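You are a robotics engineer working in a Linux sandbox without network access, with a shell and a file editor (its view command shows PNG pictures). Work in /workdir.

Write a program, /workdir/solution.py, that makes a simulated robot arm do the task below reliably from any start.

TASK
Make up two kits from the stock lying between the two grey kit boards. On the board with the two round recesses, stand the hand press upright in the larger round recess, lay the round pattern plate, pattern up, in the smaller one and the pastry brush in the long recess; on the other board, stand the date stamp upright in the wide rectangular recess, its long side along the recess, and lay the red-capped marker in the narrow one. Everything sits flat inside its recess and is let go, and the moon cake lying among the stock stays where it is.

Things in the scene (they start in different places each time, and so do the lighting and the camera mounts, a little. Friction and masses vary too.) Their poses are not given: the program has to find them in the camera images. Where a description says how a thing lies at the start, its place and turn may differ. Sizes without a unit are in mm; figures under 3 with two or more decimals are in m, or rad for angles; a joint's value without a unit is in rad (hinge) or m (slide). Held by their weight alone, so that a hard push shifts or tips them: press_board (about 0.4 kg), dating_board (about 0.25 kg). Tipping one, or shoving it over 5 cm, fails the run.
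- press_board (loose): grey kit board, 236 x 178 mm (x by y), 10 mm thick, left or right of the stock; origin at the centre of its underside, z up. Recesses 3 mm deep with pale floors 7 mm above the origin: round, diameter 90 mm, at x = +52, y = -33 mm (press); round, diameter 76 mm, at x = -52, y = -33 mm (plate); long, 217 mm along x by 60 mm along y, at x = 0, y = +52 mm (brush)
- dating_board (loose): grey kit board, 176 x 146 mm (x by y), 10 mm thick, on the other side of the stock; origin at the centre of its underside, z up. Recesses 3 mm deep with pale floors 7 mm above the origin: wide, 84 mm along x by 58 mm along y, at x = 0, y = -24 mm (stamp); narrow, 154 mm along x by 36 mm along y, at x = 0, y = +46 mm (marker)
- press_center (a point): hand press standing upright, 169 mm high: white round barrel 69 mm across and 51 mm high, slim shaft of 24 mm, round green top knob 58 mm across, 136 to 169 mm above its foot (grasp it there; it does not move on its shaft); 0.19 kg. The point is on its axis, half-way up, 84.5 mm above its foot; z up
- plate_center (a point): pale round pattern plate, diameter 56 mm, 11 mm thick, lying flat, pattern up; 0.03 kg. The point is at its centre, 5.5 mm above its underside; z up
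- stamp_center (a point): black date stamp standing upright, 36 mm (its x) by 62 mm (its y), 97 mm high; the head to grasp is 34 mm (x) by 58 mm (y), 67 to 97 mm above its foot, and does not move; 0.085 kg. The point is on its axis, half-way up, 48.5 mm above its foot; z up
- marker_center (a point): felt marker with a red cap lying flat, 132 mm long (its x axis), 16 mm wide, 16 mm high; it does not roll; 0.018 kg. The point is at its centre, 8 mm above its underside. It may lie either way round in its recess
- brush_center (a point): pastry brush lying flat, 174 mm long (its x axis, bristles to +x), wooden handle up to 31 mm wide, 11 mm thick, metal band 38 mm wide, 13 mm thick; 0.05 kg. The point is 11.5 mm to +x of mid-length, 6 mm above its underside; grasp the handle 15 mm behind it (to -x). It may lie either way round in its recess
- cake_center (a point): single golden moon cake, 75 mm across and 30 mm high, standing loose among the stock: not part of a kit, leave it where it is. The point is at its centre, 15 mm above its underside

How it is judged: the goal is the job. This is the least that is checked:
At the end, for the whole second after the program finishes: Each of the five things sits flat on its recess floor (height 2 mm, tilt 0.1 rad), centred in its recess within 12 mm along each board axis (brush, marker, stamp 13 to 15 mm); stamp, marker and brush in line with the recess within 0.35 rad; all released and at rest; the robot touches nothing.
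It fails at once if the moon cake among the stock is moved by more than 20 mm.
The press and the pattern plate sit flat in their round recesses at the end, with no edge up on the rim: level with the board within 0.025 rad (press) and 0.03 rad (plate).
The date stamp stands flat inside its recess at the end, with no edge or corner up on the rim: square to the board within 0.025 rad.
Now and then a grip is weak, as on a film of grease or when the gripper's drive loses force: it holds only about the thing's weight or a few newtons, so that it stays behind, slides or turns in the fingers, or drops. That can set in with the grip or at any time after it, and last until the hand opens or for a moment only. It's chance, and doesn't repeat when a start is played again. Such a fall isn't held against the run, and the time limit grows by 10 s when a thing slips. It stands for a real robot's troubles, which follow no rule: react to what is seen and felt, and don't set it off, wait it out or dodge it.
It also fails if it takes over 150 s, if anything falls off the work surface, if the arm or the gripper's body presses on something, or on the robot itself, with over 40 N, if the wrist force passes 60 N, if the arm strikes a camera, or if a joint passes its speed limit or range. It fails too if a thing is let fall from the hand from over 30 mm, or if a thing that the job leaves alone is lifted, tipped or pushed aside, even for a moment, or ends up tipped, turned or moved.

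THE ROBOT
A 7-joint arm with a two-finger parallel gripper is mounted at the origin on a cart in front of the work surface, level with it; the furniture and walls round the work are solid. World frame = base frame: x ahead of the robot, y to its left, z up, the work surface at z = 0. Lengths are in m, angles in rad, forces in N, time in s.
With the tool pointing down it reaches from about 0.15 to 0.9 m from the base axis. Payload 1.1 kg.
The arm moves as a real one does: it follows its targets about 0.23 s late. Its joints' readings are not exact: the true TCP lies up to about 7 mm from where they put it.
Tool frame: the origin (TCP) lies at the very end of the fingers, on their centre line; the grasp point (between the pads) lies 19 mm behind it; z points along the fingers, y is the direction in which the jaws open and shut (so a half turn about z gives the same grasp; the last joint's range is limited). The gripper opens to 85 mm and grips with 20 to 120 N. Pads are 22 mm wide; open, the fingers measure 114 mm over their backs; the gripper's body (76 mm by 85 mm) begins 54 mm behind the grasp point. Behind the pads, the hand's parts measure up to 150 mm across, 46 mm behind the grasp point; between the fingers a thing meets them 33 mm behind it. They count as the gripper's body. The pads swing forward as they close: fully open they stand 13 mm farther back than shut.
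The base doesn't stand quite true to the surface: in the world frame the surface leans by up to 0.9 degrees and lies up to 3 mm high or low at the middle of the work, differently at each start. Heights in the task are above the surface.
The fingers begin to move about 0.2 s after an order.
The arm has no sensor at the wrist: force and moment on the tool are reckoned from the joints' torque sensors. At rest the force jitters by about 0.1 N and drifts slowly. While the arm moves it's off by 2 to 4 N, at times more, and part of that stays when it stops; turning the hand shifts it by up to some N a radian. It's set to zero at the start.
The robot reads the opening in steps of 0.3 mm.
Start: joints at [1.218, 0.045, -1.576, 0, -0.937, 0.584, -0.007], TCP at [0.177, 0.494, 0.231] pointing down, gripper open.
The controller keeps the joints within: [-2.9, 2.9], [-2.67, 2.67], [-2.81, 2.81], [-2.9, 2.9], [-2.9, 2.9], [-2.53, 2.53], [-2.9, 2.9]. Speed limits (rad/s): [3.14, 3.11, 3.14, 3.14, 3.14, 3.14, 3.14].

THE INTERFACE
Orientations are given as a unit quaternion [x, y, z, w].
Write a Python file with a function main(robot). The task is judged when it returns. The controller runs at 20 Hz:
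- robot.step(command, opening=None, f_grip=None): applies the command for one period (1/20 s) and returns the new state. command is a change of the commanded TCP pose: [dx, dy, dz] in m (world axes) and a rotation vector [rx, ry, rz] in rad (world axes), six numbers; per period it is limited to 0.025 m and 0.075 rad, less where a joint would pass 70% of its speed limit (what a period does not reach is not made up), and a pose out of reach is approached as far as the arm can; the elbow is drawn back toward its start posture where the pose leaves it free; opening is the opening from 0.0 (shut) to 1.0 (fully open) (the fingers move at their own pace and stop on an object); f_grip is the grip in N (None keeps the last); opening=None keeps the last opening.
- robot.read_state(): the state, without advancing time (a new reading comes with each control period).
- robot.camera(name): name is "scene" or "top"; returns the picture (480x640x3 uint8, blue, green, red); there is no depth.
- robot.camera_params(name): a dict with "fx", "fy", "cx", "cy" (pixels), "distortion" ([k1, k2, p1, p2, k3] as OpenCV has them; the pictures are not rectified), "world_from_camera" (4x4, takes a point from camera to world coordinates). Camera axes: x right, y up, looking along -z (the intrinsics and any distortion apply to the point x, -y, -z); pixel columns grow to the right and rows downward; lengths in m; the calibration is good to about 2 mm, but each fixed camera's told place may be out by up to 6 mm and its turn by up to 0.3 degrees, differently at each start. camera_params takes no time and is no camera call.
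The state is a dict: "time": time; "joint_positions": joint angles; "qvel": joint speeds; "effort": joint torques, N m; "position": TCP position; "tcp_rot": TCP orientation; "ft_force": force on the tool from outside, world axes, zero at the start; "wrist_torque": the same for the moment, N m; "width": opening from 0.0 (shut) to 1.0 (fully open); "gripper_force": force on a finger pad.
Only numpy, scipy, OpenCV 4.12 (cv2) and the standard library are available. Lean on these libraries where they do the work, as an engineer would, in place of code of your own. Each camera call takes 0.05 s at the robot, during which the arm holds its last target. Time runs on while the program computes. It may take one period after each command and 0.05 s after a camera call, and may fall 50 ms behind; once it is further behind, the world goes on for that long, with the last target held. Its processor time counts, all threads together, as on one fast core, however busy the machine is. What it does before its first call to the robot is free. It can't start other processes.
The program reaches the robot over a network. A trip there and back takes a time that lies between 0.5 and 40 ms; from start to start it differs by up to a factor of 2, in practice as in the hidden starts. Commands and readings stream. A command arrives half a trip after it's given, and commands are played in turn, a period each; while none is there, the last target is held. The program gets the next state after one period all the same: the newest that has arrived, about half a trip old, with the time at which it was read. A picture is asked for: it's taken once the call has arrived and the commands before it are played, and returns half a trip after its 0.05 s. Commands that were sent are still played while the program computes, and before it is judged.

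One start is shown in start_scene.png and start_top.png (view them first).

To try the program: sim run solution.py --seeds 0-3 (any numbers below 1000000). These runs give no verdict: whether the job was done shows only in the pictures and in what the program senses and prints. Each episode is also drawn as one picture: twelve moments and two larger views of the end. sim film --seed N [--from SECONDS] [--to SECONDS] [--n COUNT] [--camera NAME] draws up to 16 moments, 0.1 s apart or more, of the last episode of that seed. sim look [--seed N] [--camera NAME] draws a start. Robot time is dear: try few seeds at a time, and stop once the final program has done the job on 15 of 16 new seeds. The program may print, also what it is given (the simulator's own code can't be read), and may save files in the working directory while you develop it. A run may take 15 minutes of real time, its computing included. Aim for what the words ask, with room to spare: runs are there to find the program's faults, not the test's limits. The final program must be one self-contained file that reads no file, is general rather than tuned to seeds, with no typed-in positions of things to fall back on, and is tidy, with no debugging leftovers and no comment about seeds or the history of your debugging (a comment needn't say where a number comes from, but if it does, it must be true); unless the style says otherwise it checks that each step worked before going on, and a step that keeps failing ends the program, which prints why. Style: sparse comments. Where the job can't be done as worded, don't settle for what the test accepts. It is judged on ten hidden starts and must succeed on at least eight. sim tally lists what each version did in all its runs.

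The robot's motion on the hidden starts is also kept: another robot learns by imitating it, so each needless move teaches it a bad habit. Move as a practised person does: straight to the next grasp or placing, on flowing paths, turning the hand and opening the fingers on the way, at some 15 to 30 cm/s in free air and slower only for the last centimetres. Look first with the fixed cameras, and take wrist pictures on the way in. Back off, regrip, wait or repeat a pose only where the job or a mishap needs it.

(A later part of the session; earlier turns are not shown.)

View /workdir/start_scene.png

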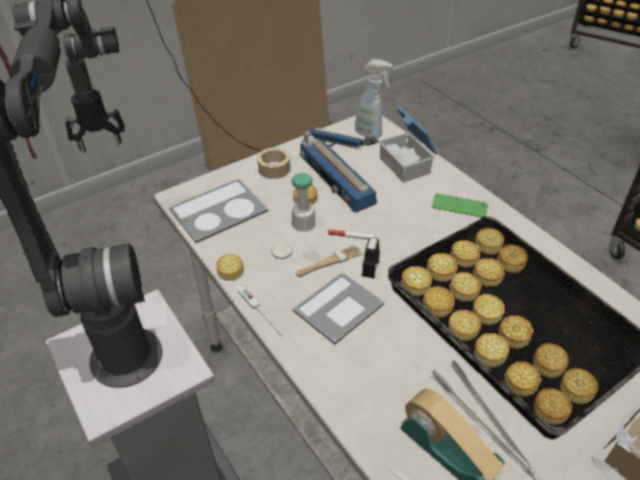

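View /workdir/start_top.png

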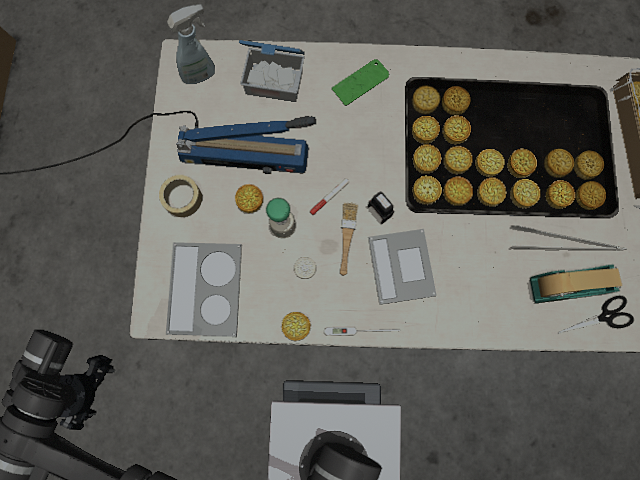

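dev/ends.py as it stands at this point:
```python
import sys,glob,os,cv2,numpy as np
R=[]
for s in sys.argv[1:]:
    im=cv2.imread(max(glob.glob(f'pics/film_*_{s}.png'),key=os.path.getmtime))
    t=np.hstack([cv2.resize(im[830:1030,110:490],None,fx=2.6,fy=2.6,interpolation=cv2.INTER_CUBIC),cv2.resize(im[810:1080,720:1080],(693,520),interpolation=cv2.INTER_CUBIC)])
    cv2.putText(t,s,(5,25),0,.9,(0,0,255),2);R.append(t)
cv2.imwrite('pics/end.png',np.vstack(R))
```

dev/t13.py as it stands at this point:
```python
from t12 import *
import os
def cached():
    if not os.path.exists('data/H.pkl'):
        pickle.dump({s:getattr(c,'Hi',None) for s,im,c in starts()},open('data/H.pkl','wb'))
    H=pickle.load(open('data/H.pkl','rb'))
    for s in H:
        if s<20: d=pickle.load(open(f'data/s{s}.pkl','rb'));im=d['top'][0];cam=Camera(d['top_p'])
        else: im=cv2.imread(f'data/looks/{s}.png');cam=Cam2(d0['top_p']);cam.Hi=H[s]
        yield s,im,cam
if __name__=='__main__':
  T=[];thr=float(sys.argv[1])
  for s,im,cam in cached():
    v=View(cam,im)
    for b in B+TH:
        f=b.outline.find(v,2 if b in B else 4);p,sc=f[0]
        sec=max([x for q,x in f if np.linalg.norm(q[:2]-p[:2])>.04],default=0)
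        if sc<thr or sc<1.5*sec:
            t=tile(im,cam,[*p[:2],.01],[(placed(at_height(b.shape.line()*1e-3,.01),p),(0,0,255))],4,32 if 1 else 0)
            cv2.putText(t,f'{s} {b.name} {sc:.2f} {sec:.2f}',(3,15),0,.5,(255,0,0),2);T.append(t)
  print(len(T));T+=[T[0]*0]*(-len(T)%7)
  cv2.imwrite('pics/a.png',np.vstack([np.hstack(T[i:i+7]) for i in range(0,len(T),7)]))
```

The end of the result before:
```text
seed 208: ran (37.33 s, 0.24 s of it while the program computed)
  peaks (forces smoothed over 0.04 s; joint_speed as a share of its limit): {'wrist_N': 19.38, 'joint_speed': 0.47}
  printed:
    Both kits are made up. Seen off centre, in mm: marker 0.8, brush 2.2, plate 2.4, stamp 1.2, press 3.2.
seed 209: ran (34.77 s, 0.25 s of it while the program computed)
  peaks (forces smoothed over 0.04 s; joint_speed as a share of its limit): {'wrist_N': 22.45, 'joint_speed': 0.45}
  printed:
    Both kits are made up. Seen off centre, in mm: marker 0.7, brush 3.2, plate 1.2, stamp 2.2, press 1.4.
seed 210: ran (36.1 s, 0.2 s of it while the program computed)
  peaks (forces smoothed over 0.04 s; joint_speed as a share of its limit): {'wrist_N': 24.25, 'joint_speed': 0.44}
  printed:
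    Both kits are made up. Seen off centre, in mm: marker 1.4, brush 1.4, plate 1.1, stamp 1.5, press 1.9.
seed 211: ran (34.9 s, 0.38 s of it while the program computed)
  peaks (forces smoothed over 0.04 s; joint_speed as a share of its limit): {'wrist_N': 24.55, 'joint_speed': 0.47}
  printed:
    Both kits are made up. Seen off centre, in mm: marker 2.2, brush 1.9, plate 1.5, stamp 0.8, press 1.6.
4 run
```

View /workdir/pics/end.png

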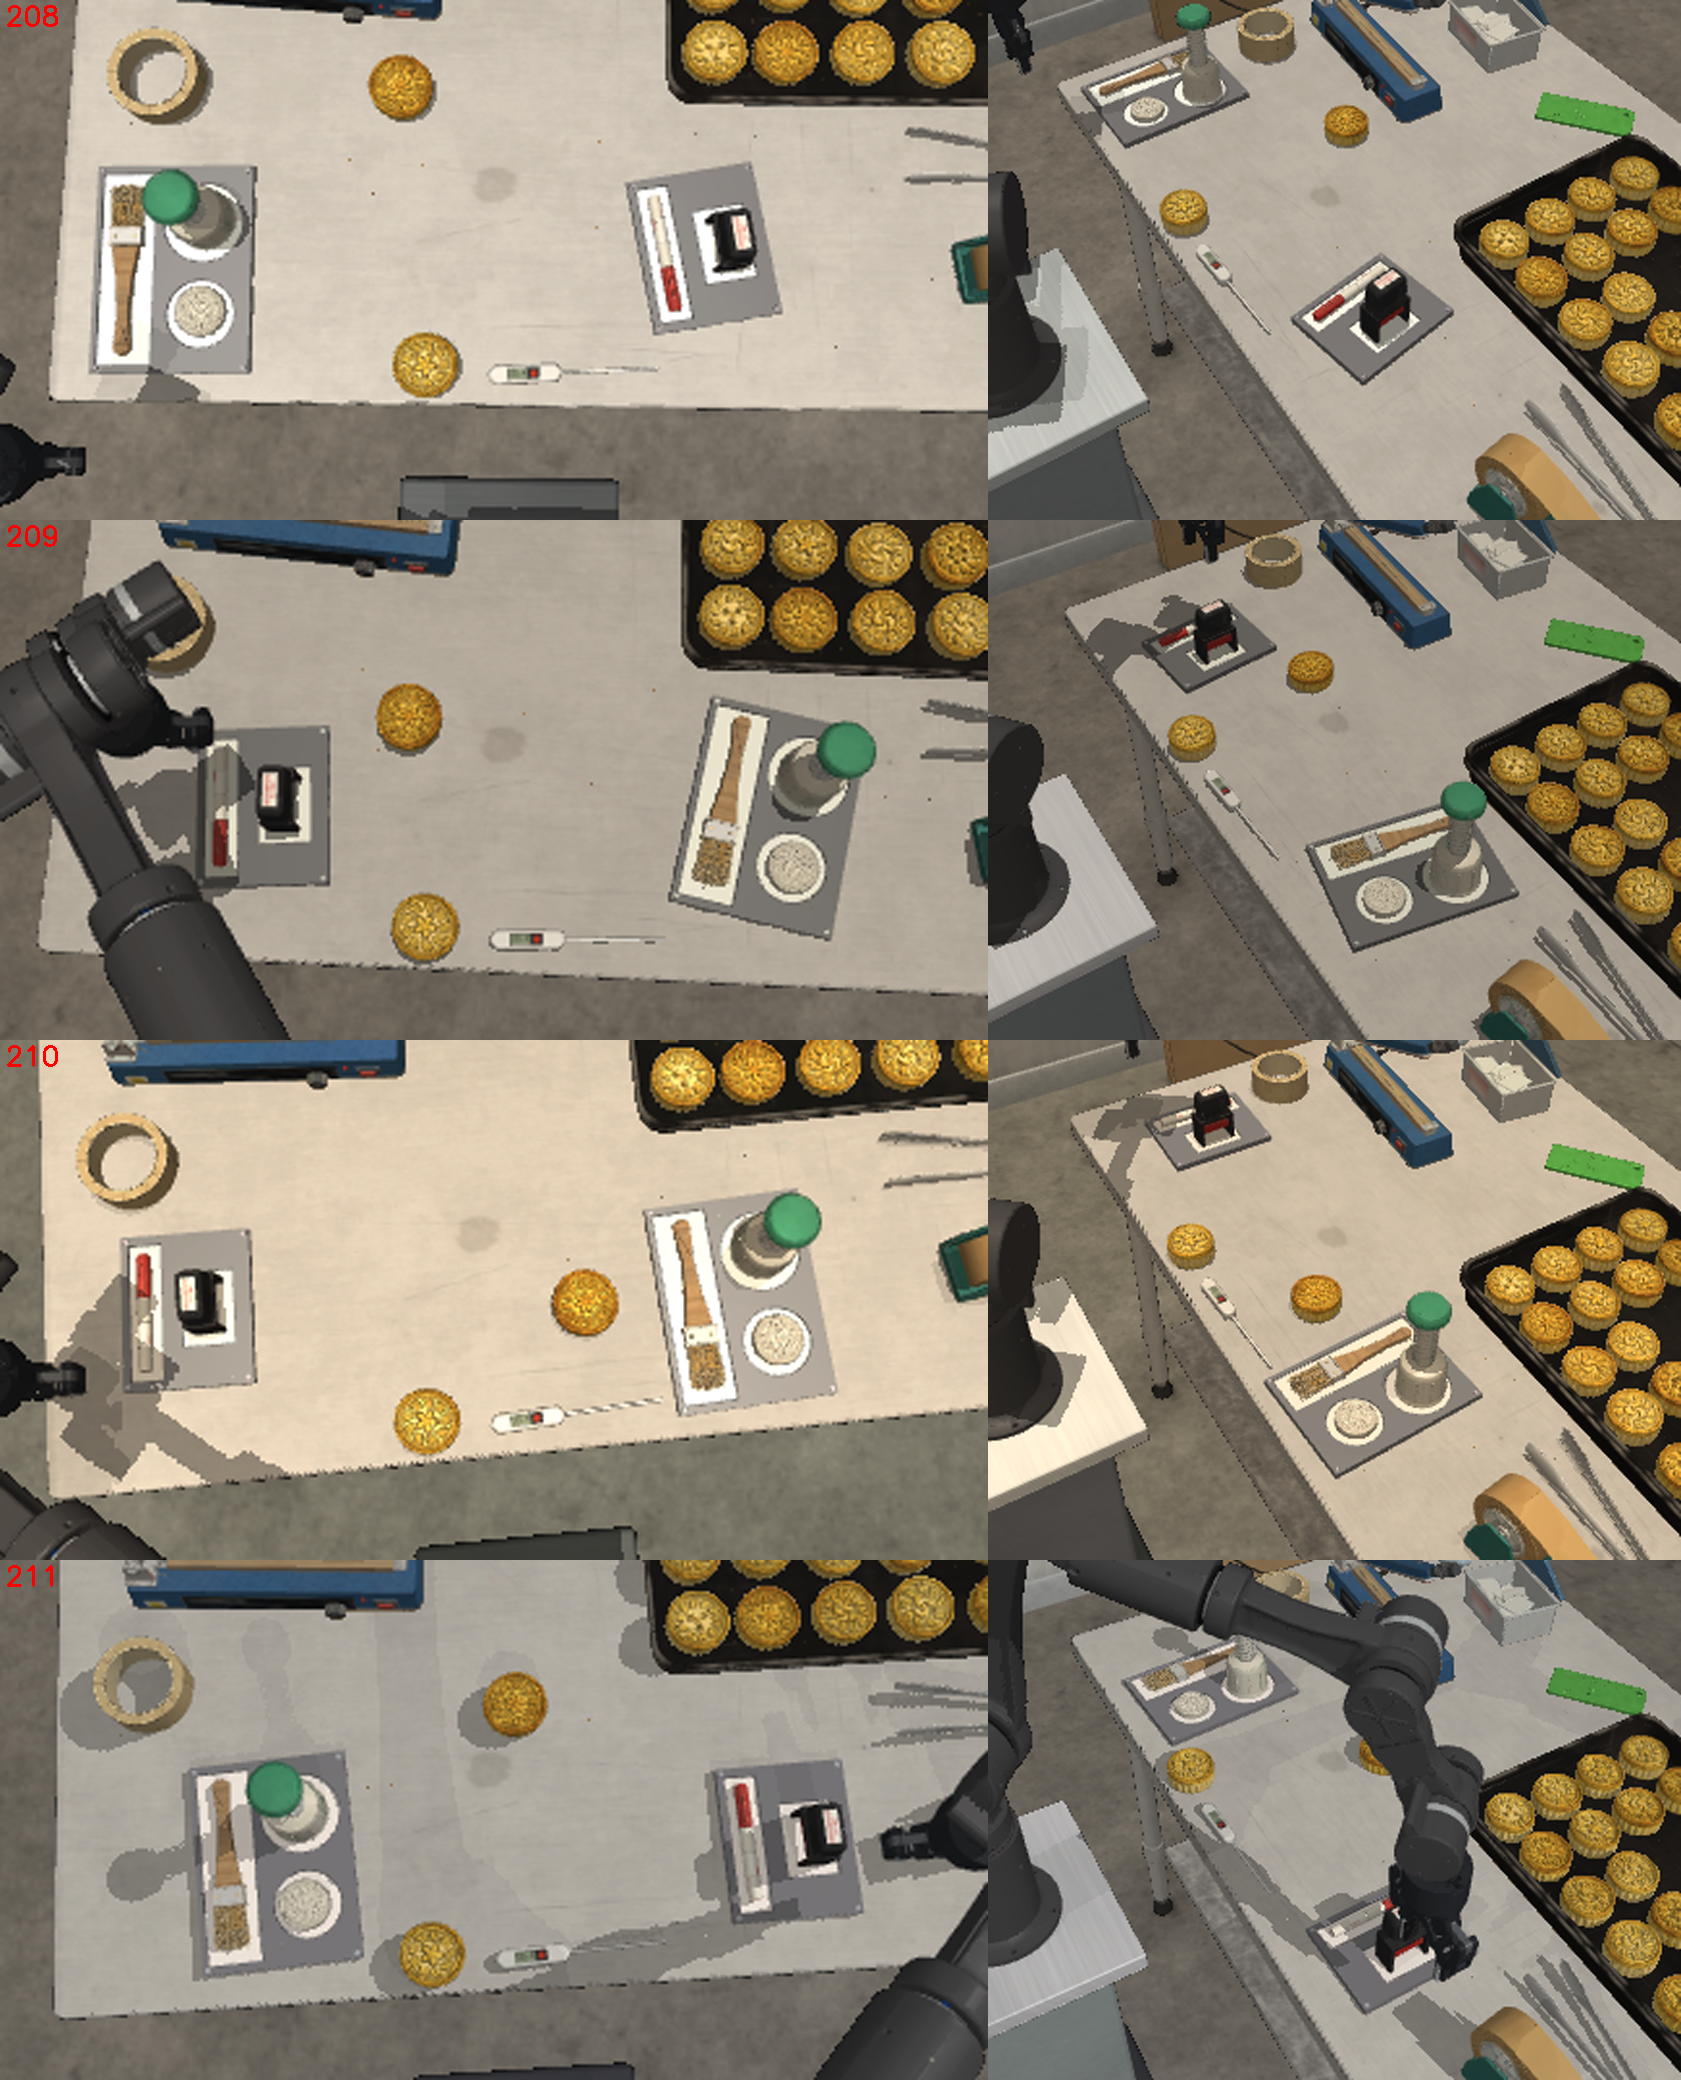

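```bash
cd /workdir && sim run solution.py --seeds 140,151,212,213 | grep -v drawn; python3 dev/ends.py 140 151 212 213; sim tally | tail -9
```

View /workdir/pics/end.png

```text
seed 140: ran (39.27 s, 0.23 s of it while the program computed)
  peaks (forces smoothed over 0.04 s; joint_speed as a share of its limit): {'wrist_N': 27.74, 'joint_speed': 0.48}
  printed:
    Both kits are made up. Seen off centre, in mm: marker 1.6, brush 2.9, plate 1.1, stamp 0.8, press 2.9.
seed 151: ran (42.6 s, 0.37 s of it while the program computed)
  peaks (forces smoothed over 0.04 s; joint_speed as a share of its limit): {'wrist_N': 17.54, 'joint_speed': 0.48}
  printed:
    Both kits are made up. Seen off centre, in mm: marker 2.2, brush 1.5, plate 1.2, stamp 0.4, press 1.9.
seed 212: ran (35.28 s, 0.37 s of it while the program computed)
  peaks (forces smoothed over 0.04 s; joint_speed as a share of its limit): {'wrist_N': 21.09, 'joint_speed': 0.43}
  printed:
    Both kits are made up. Seen off centre, in mm: marker 0.4, brush 1.9, plate 3.0, stamp 2.9, press 1.1.
seed 213: ran (34.73 s, 0.27 s of it while the program computed)
  peaks (forces smoothed over 0.04 s; joint_speed as a share of its limit): {'wrist_N': 16.57, 'joint_speed': 0.47}
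  printed:
    Both kits are made up. Seen off centre, in mm: marker 3.1, brush 0.5, plate 1.9, stamp 3.4, press 1.1.
4 run
version 5, dev/wrapped.py: 1 runs, on seeds 0; peak wrist force 22 N, highest fall 0 mm, largest shift of a thing to be left alone 0 mm
version 6, dev/wrapped.py: 1 runs, on seeds 0; peak wrist force 19 N, highest fall 0 mm, largest shift of a thing to be left alone 0 mm
version 7, dev/wrapped.py: 3 runs, on seeds 1-3; peak wrist force 23 N, highest fall 0 mm, largest shift of a thing to be left alone 0 mm
version 8, dev/wrapped.py: 4 runs, on seeds 0,3,11,14; peak wrist force 51 N, highest fall 0 mm, largest shift of a thing to be left alone 0 mm
version 9, dev/wrapped.py: 2 runs, on seeds 13-14; peak wrist force 20 N, highest fall 0 mm, largest shift of a thing to be left alone 0 mm
version 10, dev/wrapped.py: 2 runs, on seeds 13,18; peak wrist force 24 N, highest fall 0 mm, largest shift of a thing to be left alone 0 mm
version 11, dev/wrapped.py: 2 runs, on seeds 2,5; peak wrist force 22 N, highest fall 73 mm, largest shift of a thing to be left alone 0 mm
version 12, dev/wrapped.py: 2 runs, on seeds 2,5; peak wrist force 31 N, highest fall 27 mm, largest shift of a thing to be left alone 4 mm
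version 13, solution.py as it stands: 16 runs, on seeds 140,151,200-213; peak wrist force 28 N, highest fall 0 mm, largest shift of a thing to be left alone 0 mm
```

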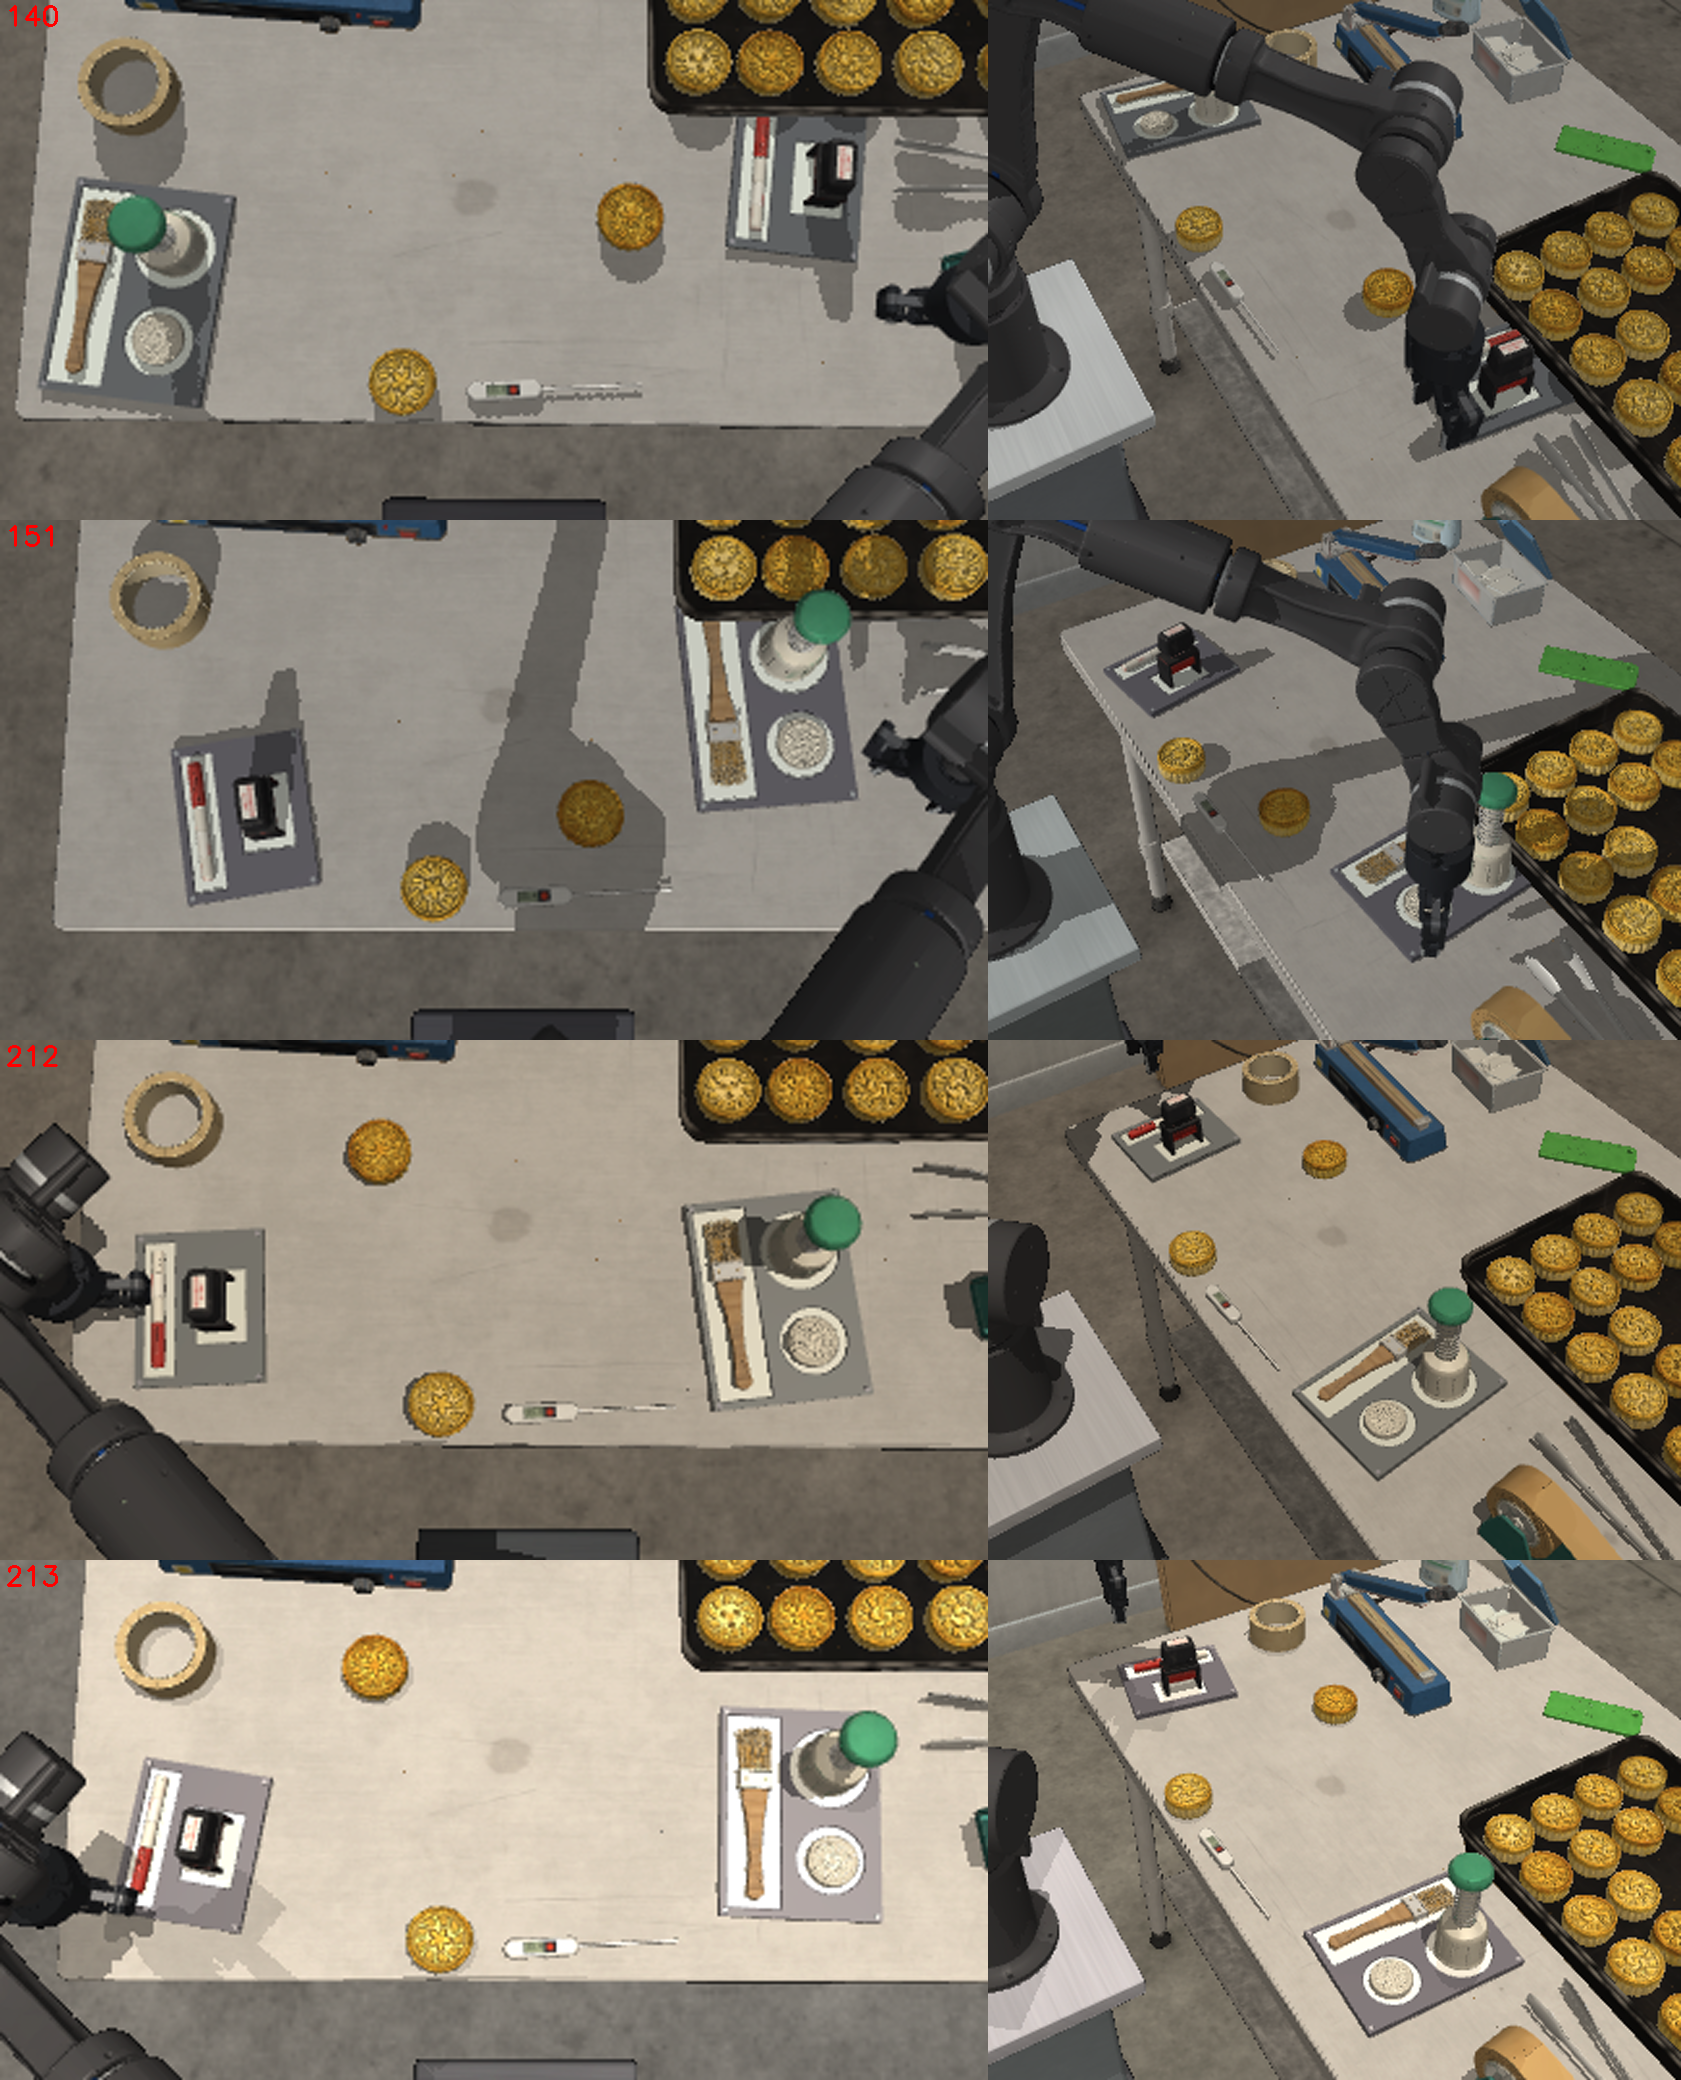

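```bash
cd /workdir && python3 - <<'E'
import glob,cv2,numpy as np
R=[]
for s in (140,151):
    im=cv2.imread(sorted(glob.glob(f'pics/film_*_{s}.png'))[-1]);l=cv2.resize(cv2.imread(f'data/looks/{s}.png'),(600,450),interpolation=cv2.INTER_AREA)
    up=lambda x:cv2.resize(x,None,fx=6,fy=6,interpolation=cv2.INTER_CUBIC)
    R.append(np.hstack([up(l[170:280,350:460]),up(im[675+170:675+280,350:460]),up(im[675+250:675+360,920:1030])]))
cv2.imwrite('pics/a.png',np.vstack(R))
E
sim film --seed 151 --from 4 --to 42 --n 16 --camera scene; cp $(ls -t pics/*.png | head -1) pics/b.png; sim film --seed 140 --from 4 --to 39 --n 16 --camera scene; cp $(ls -t pics/*.png | head -1) pics/c.png
```

View /workdir/pics/a.png

View /workdir/pics/b.png

View /workdir/pics/c.png

```text
picture: /workdir/pics/part_3_151.png
picture: /workdir/pics/part_4_140.png
```

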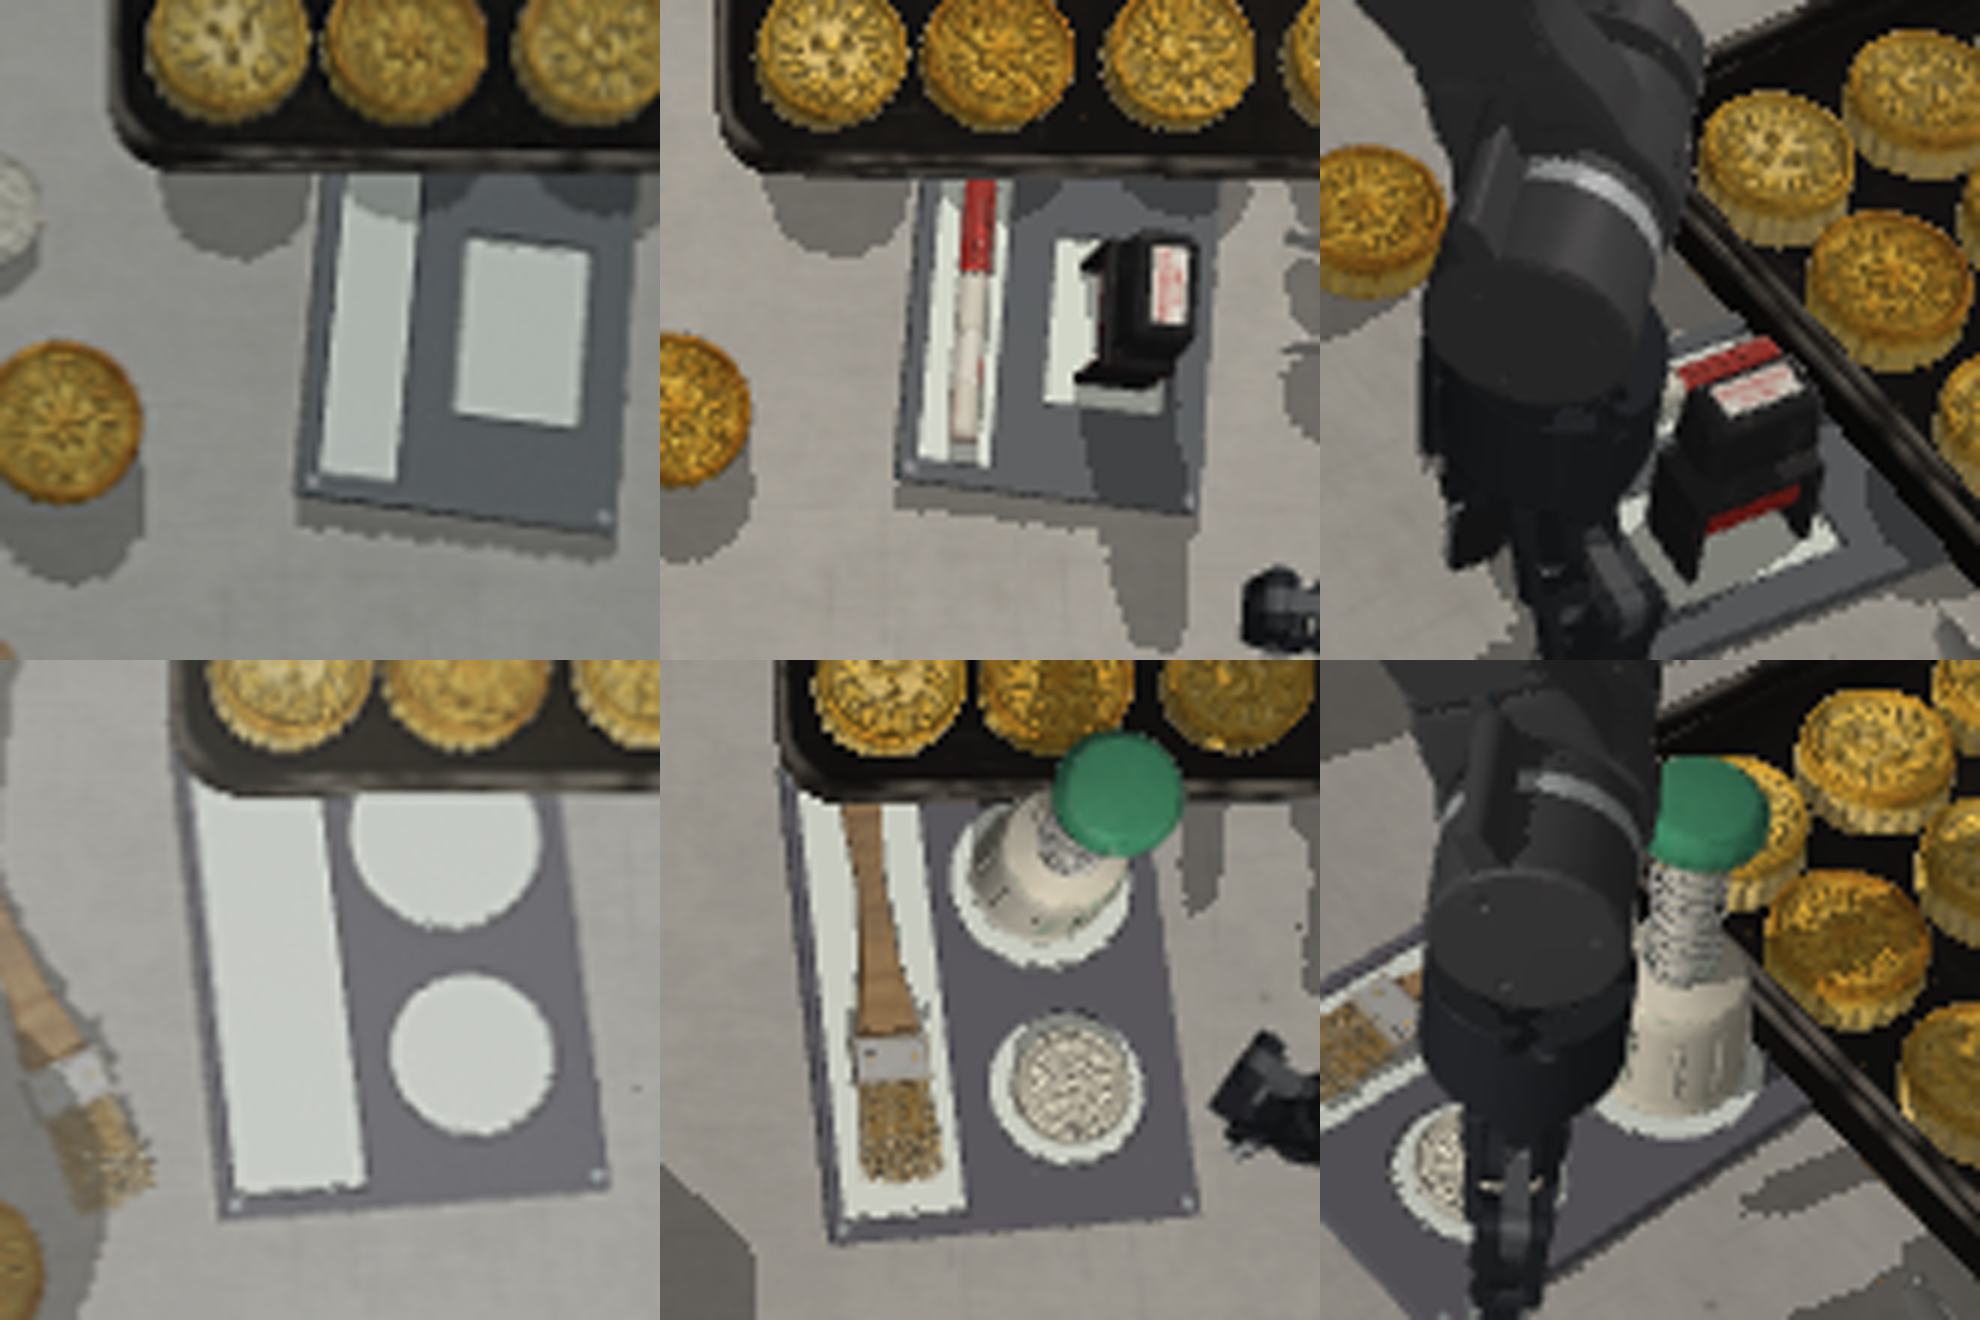

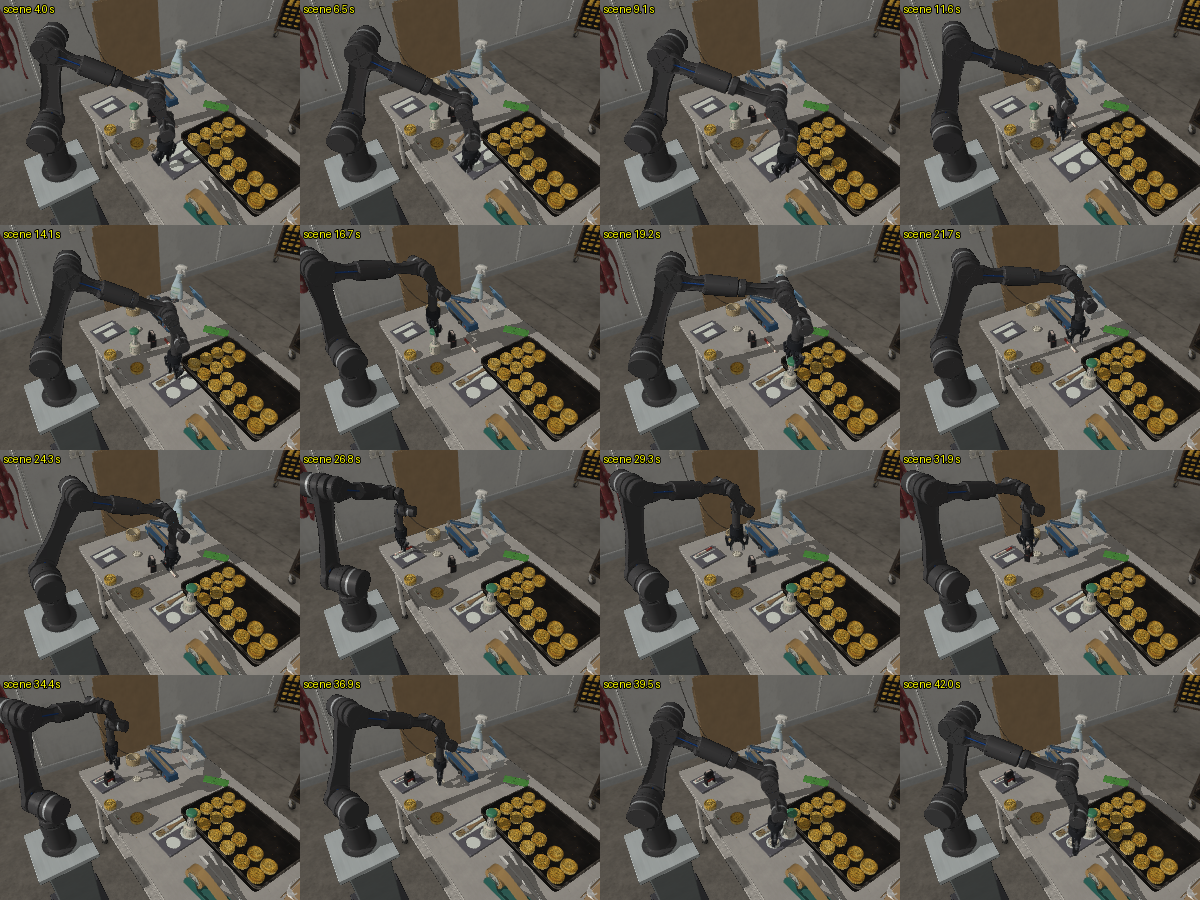

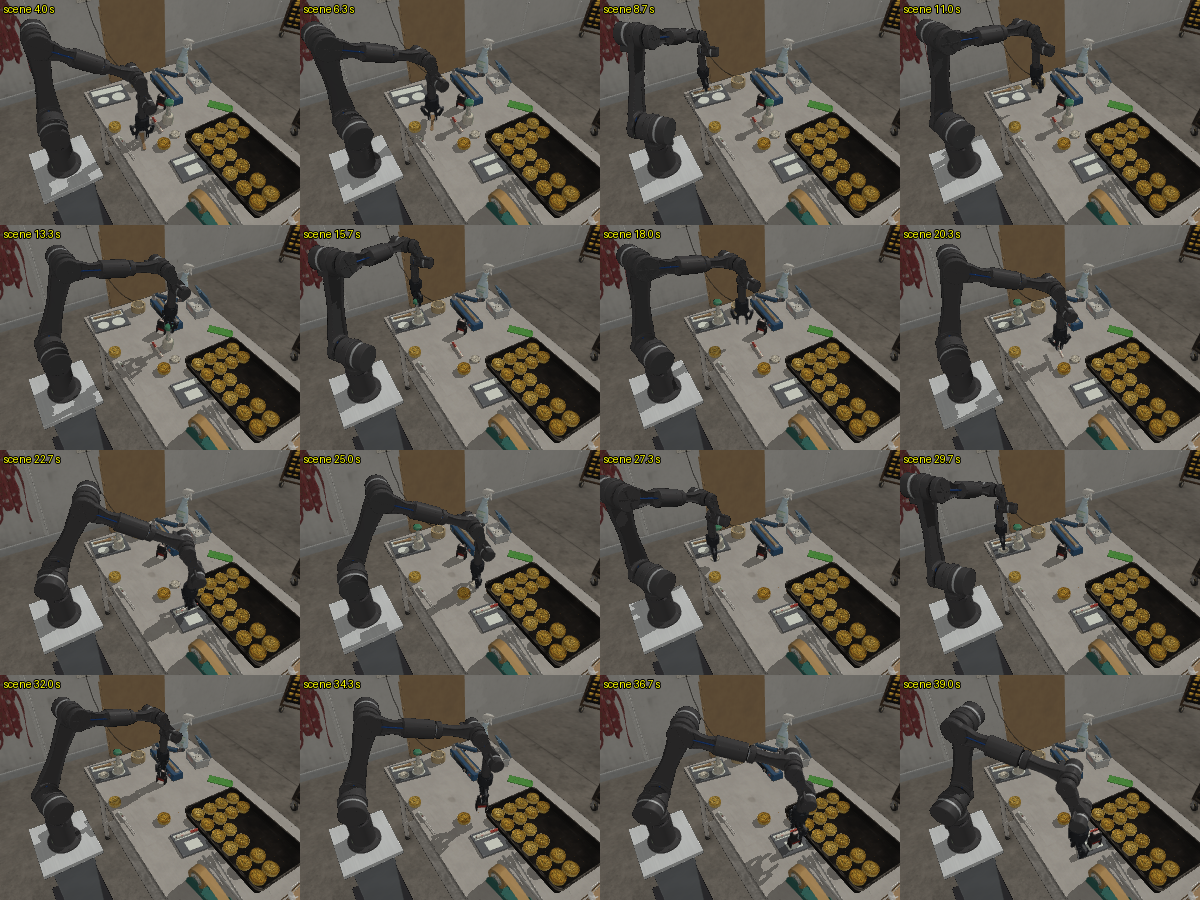

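```bash
cd /workdir && export OMP_NUM_THREADS=1; sim film --seed 151 --from 13.5 --to 15 --n 16 --camera scene; cp $(ls -t pics/*.png | head -1) pics/b.png; sim film --seed 140 --from 22 --to 23.8 --n 16 --camera scene; cp $(ls -t pics/*.png | head -1) pics/c.png; cat > dev/t19.py <<'E'
from t13 import *
R=[]
for f,(x,y) in (('b',(145,115)),('c',(160,118))):
    im=cv2.imread(f'pics/{f}.png');T=[cv2.resize(im[i*225+y:i*225+y+60,j*300+x:j*300+x+60],None,fx=4,fy=4,interpolation=cv2.INTER_CUBIC) for i in range(4) for j in range(4)]
    R+=[np.hstack(T[:8]),np.hstack(T[8:])]
T=[]
for s,im,cam in cached():
    if s in (14,140,151,3):
        v=View(cam,im)
        for b in B+TH: b.pose=b.outline.find(v)[0][0]
        c,f=find_clutter(v,TH);g=ground_grid(.001,.03);P=g[abs(f.distance(g[...,:2]))<.0006]
        t=tile(im,cam,[.65,-.25,.03],[],8,30);u,w=cam.project(np.array([.65,-.25,.03])).astype(int)
        for q in np.int32((cam.project(P)-[u-30,w-30]+.5)*8): cv2.circle(t,tuple(q),1,(0,0,255),-1)
        T.append(t);print(cam.origin)
cv2.imwrite('pics/a.png',np.vstack(R+[np.hstack(T)]))
E
python3 dev/t19.py
```

View /workdir/pics/a.png

```text
picture: /workdir/pics/part_5_151.png
picture: /workdir/pics/part_6_140.png
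[0.27 0.02 1.38]
[0.26 0.04 1.36]
[0.29 0.04 1.37]
[0.29 0.04 1.37]
```

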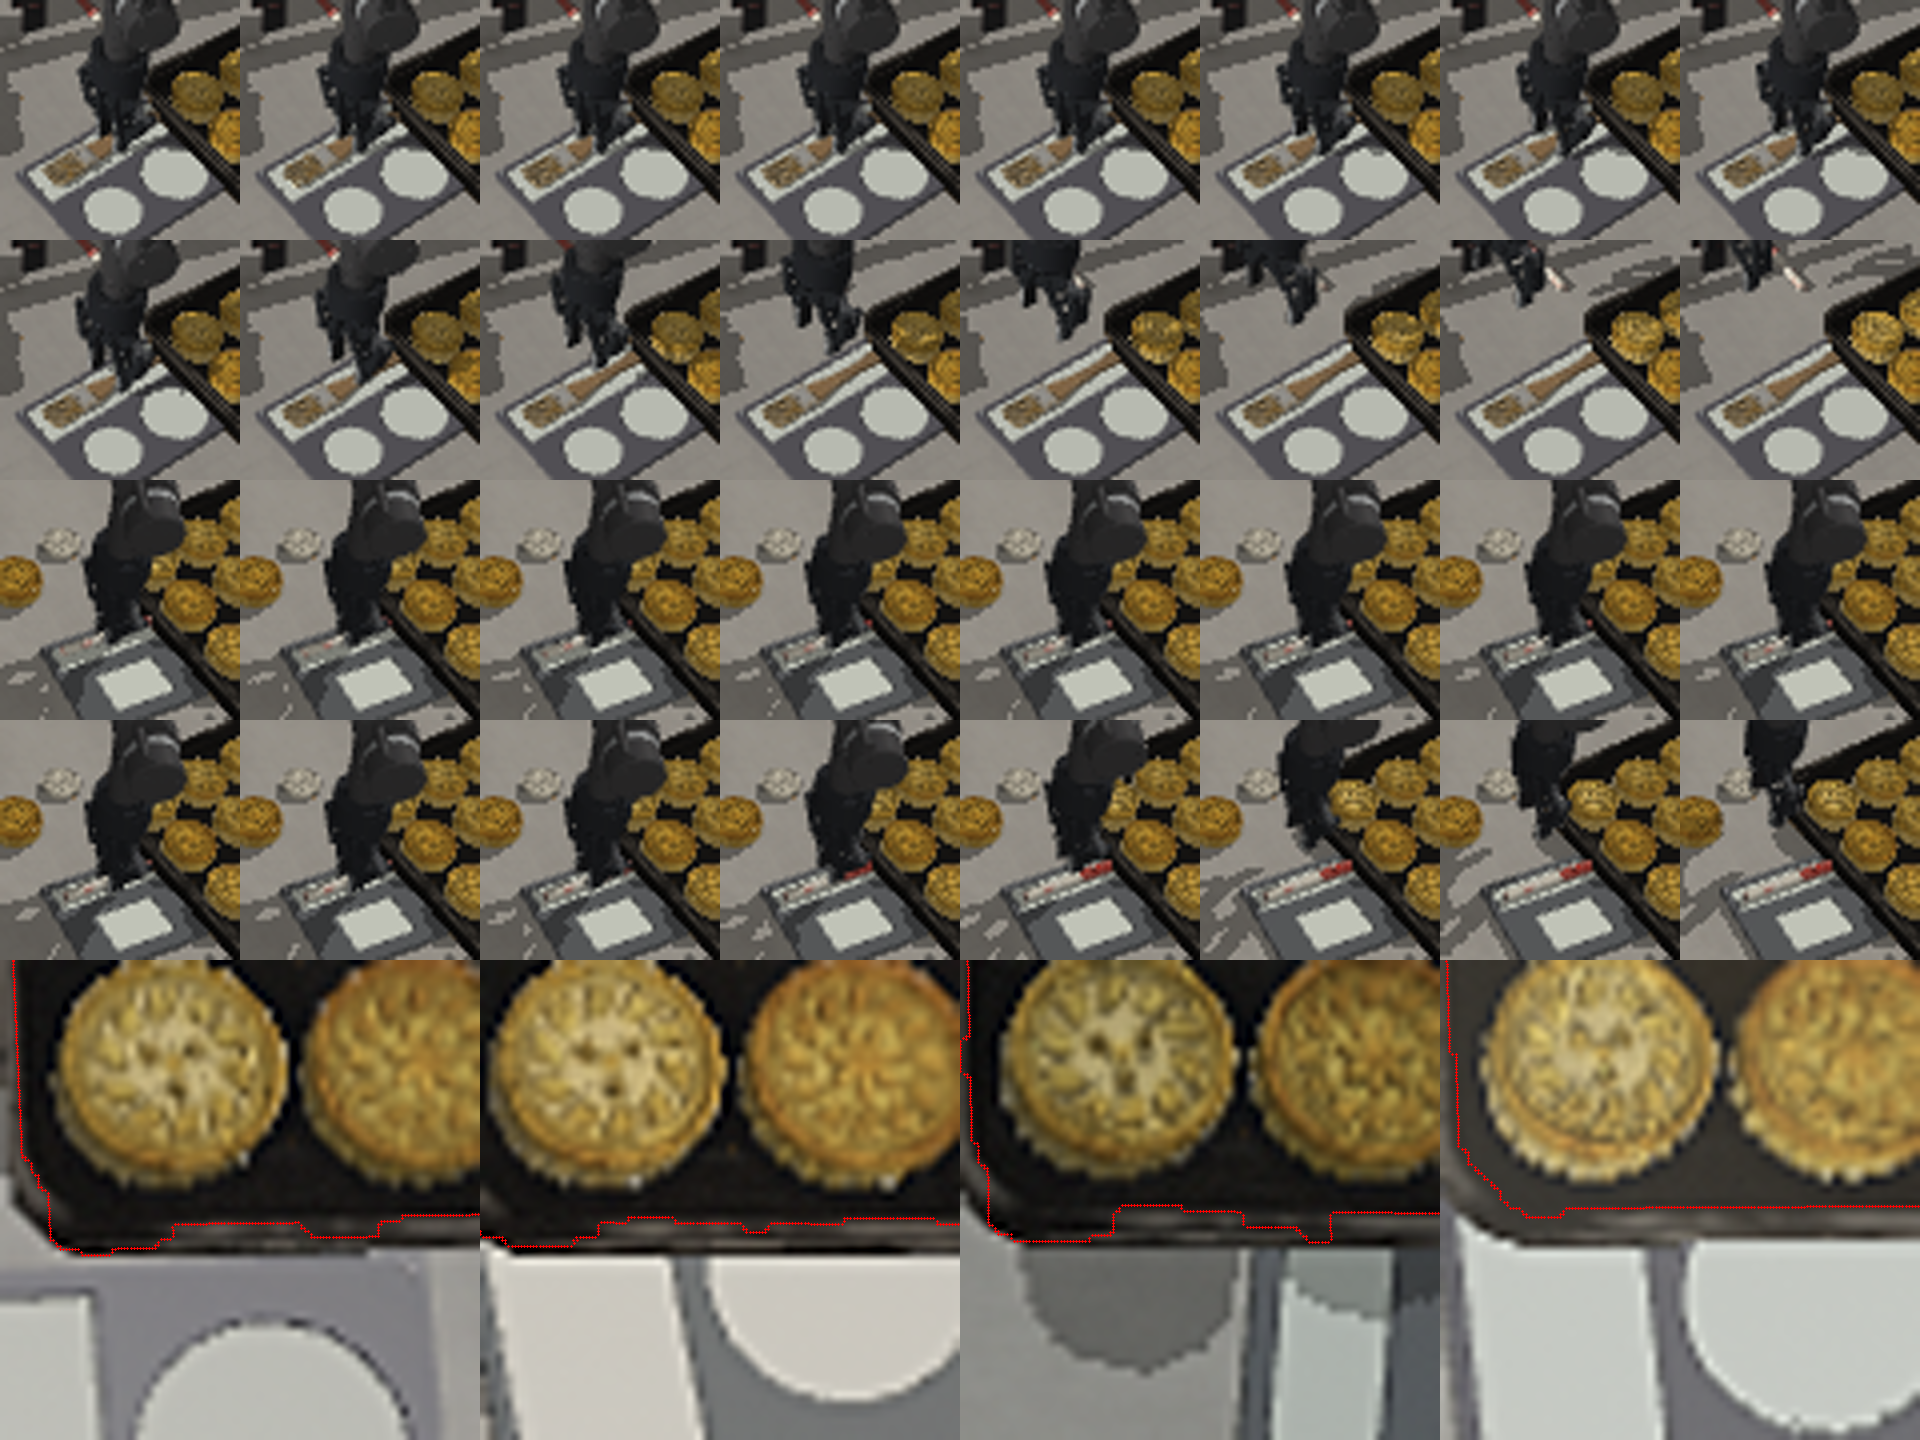

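```bash
cd /workdir && grep -n -i -E "seed|debug|todo:|open\(|pickle" solution.py; grep -n "print(" solution.py; python3 -m pyflakes solution.py; sim tally | tail -1
```

```text
883:        for thing in todo:
390:    def footprint(self, board):
396:        if self.recess.distance(self.footprint(self.board)).max() > -2 * MM or np.abs(off).max() > 9 * MM:
1045:            print(f"The {board.name} {mishap}.")
1062:                return FLOOR if any(r.distance(thing.footprint(board)).max() < 0 for r in board.recesses.values()) else RIM
1150:            print(f"The {thing.name} {mishap}; looking for it again.")
1175:        print(f"Both kits are made up. Seen off centre, in mm: {', '.join(offsets)}.")
1177:        print(f"Stopped: {failure}.")
version 13, solution.py as it stands: 16 runs, on seeds 140,151,200-213; peak wrist force 28 N, highest fall 0 mm, largest shift of a thing to be left alone 0 mm
```

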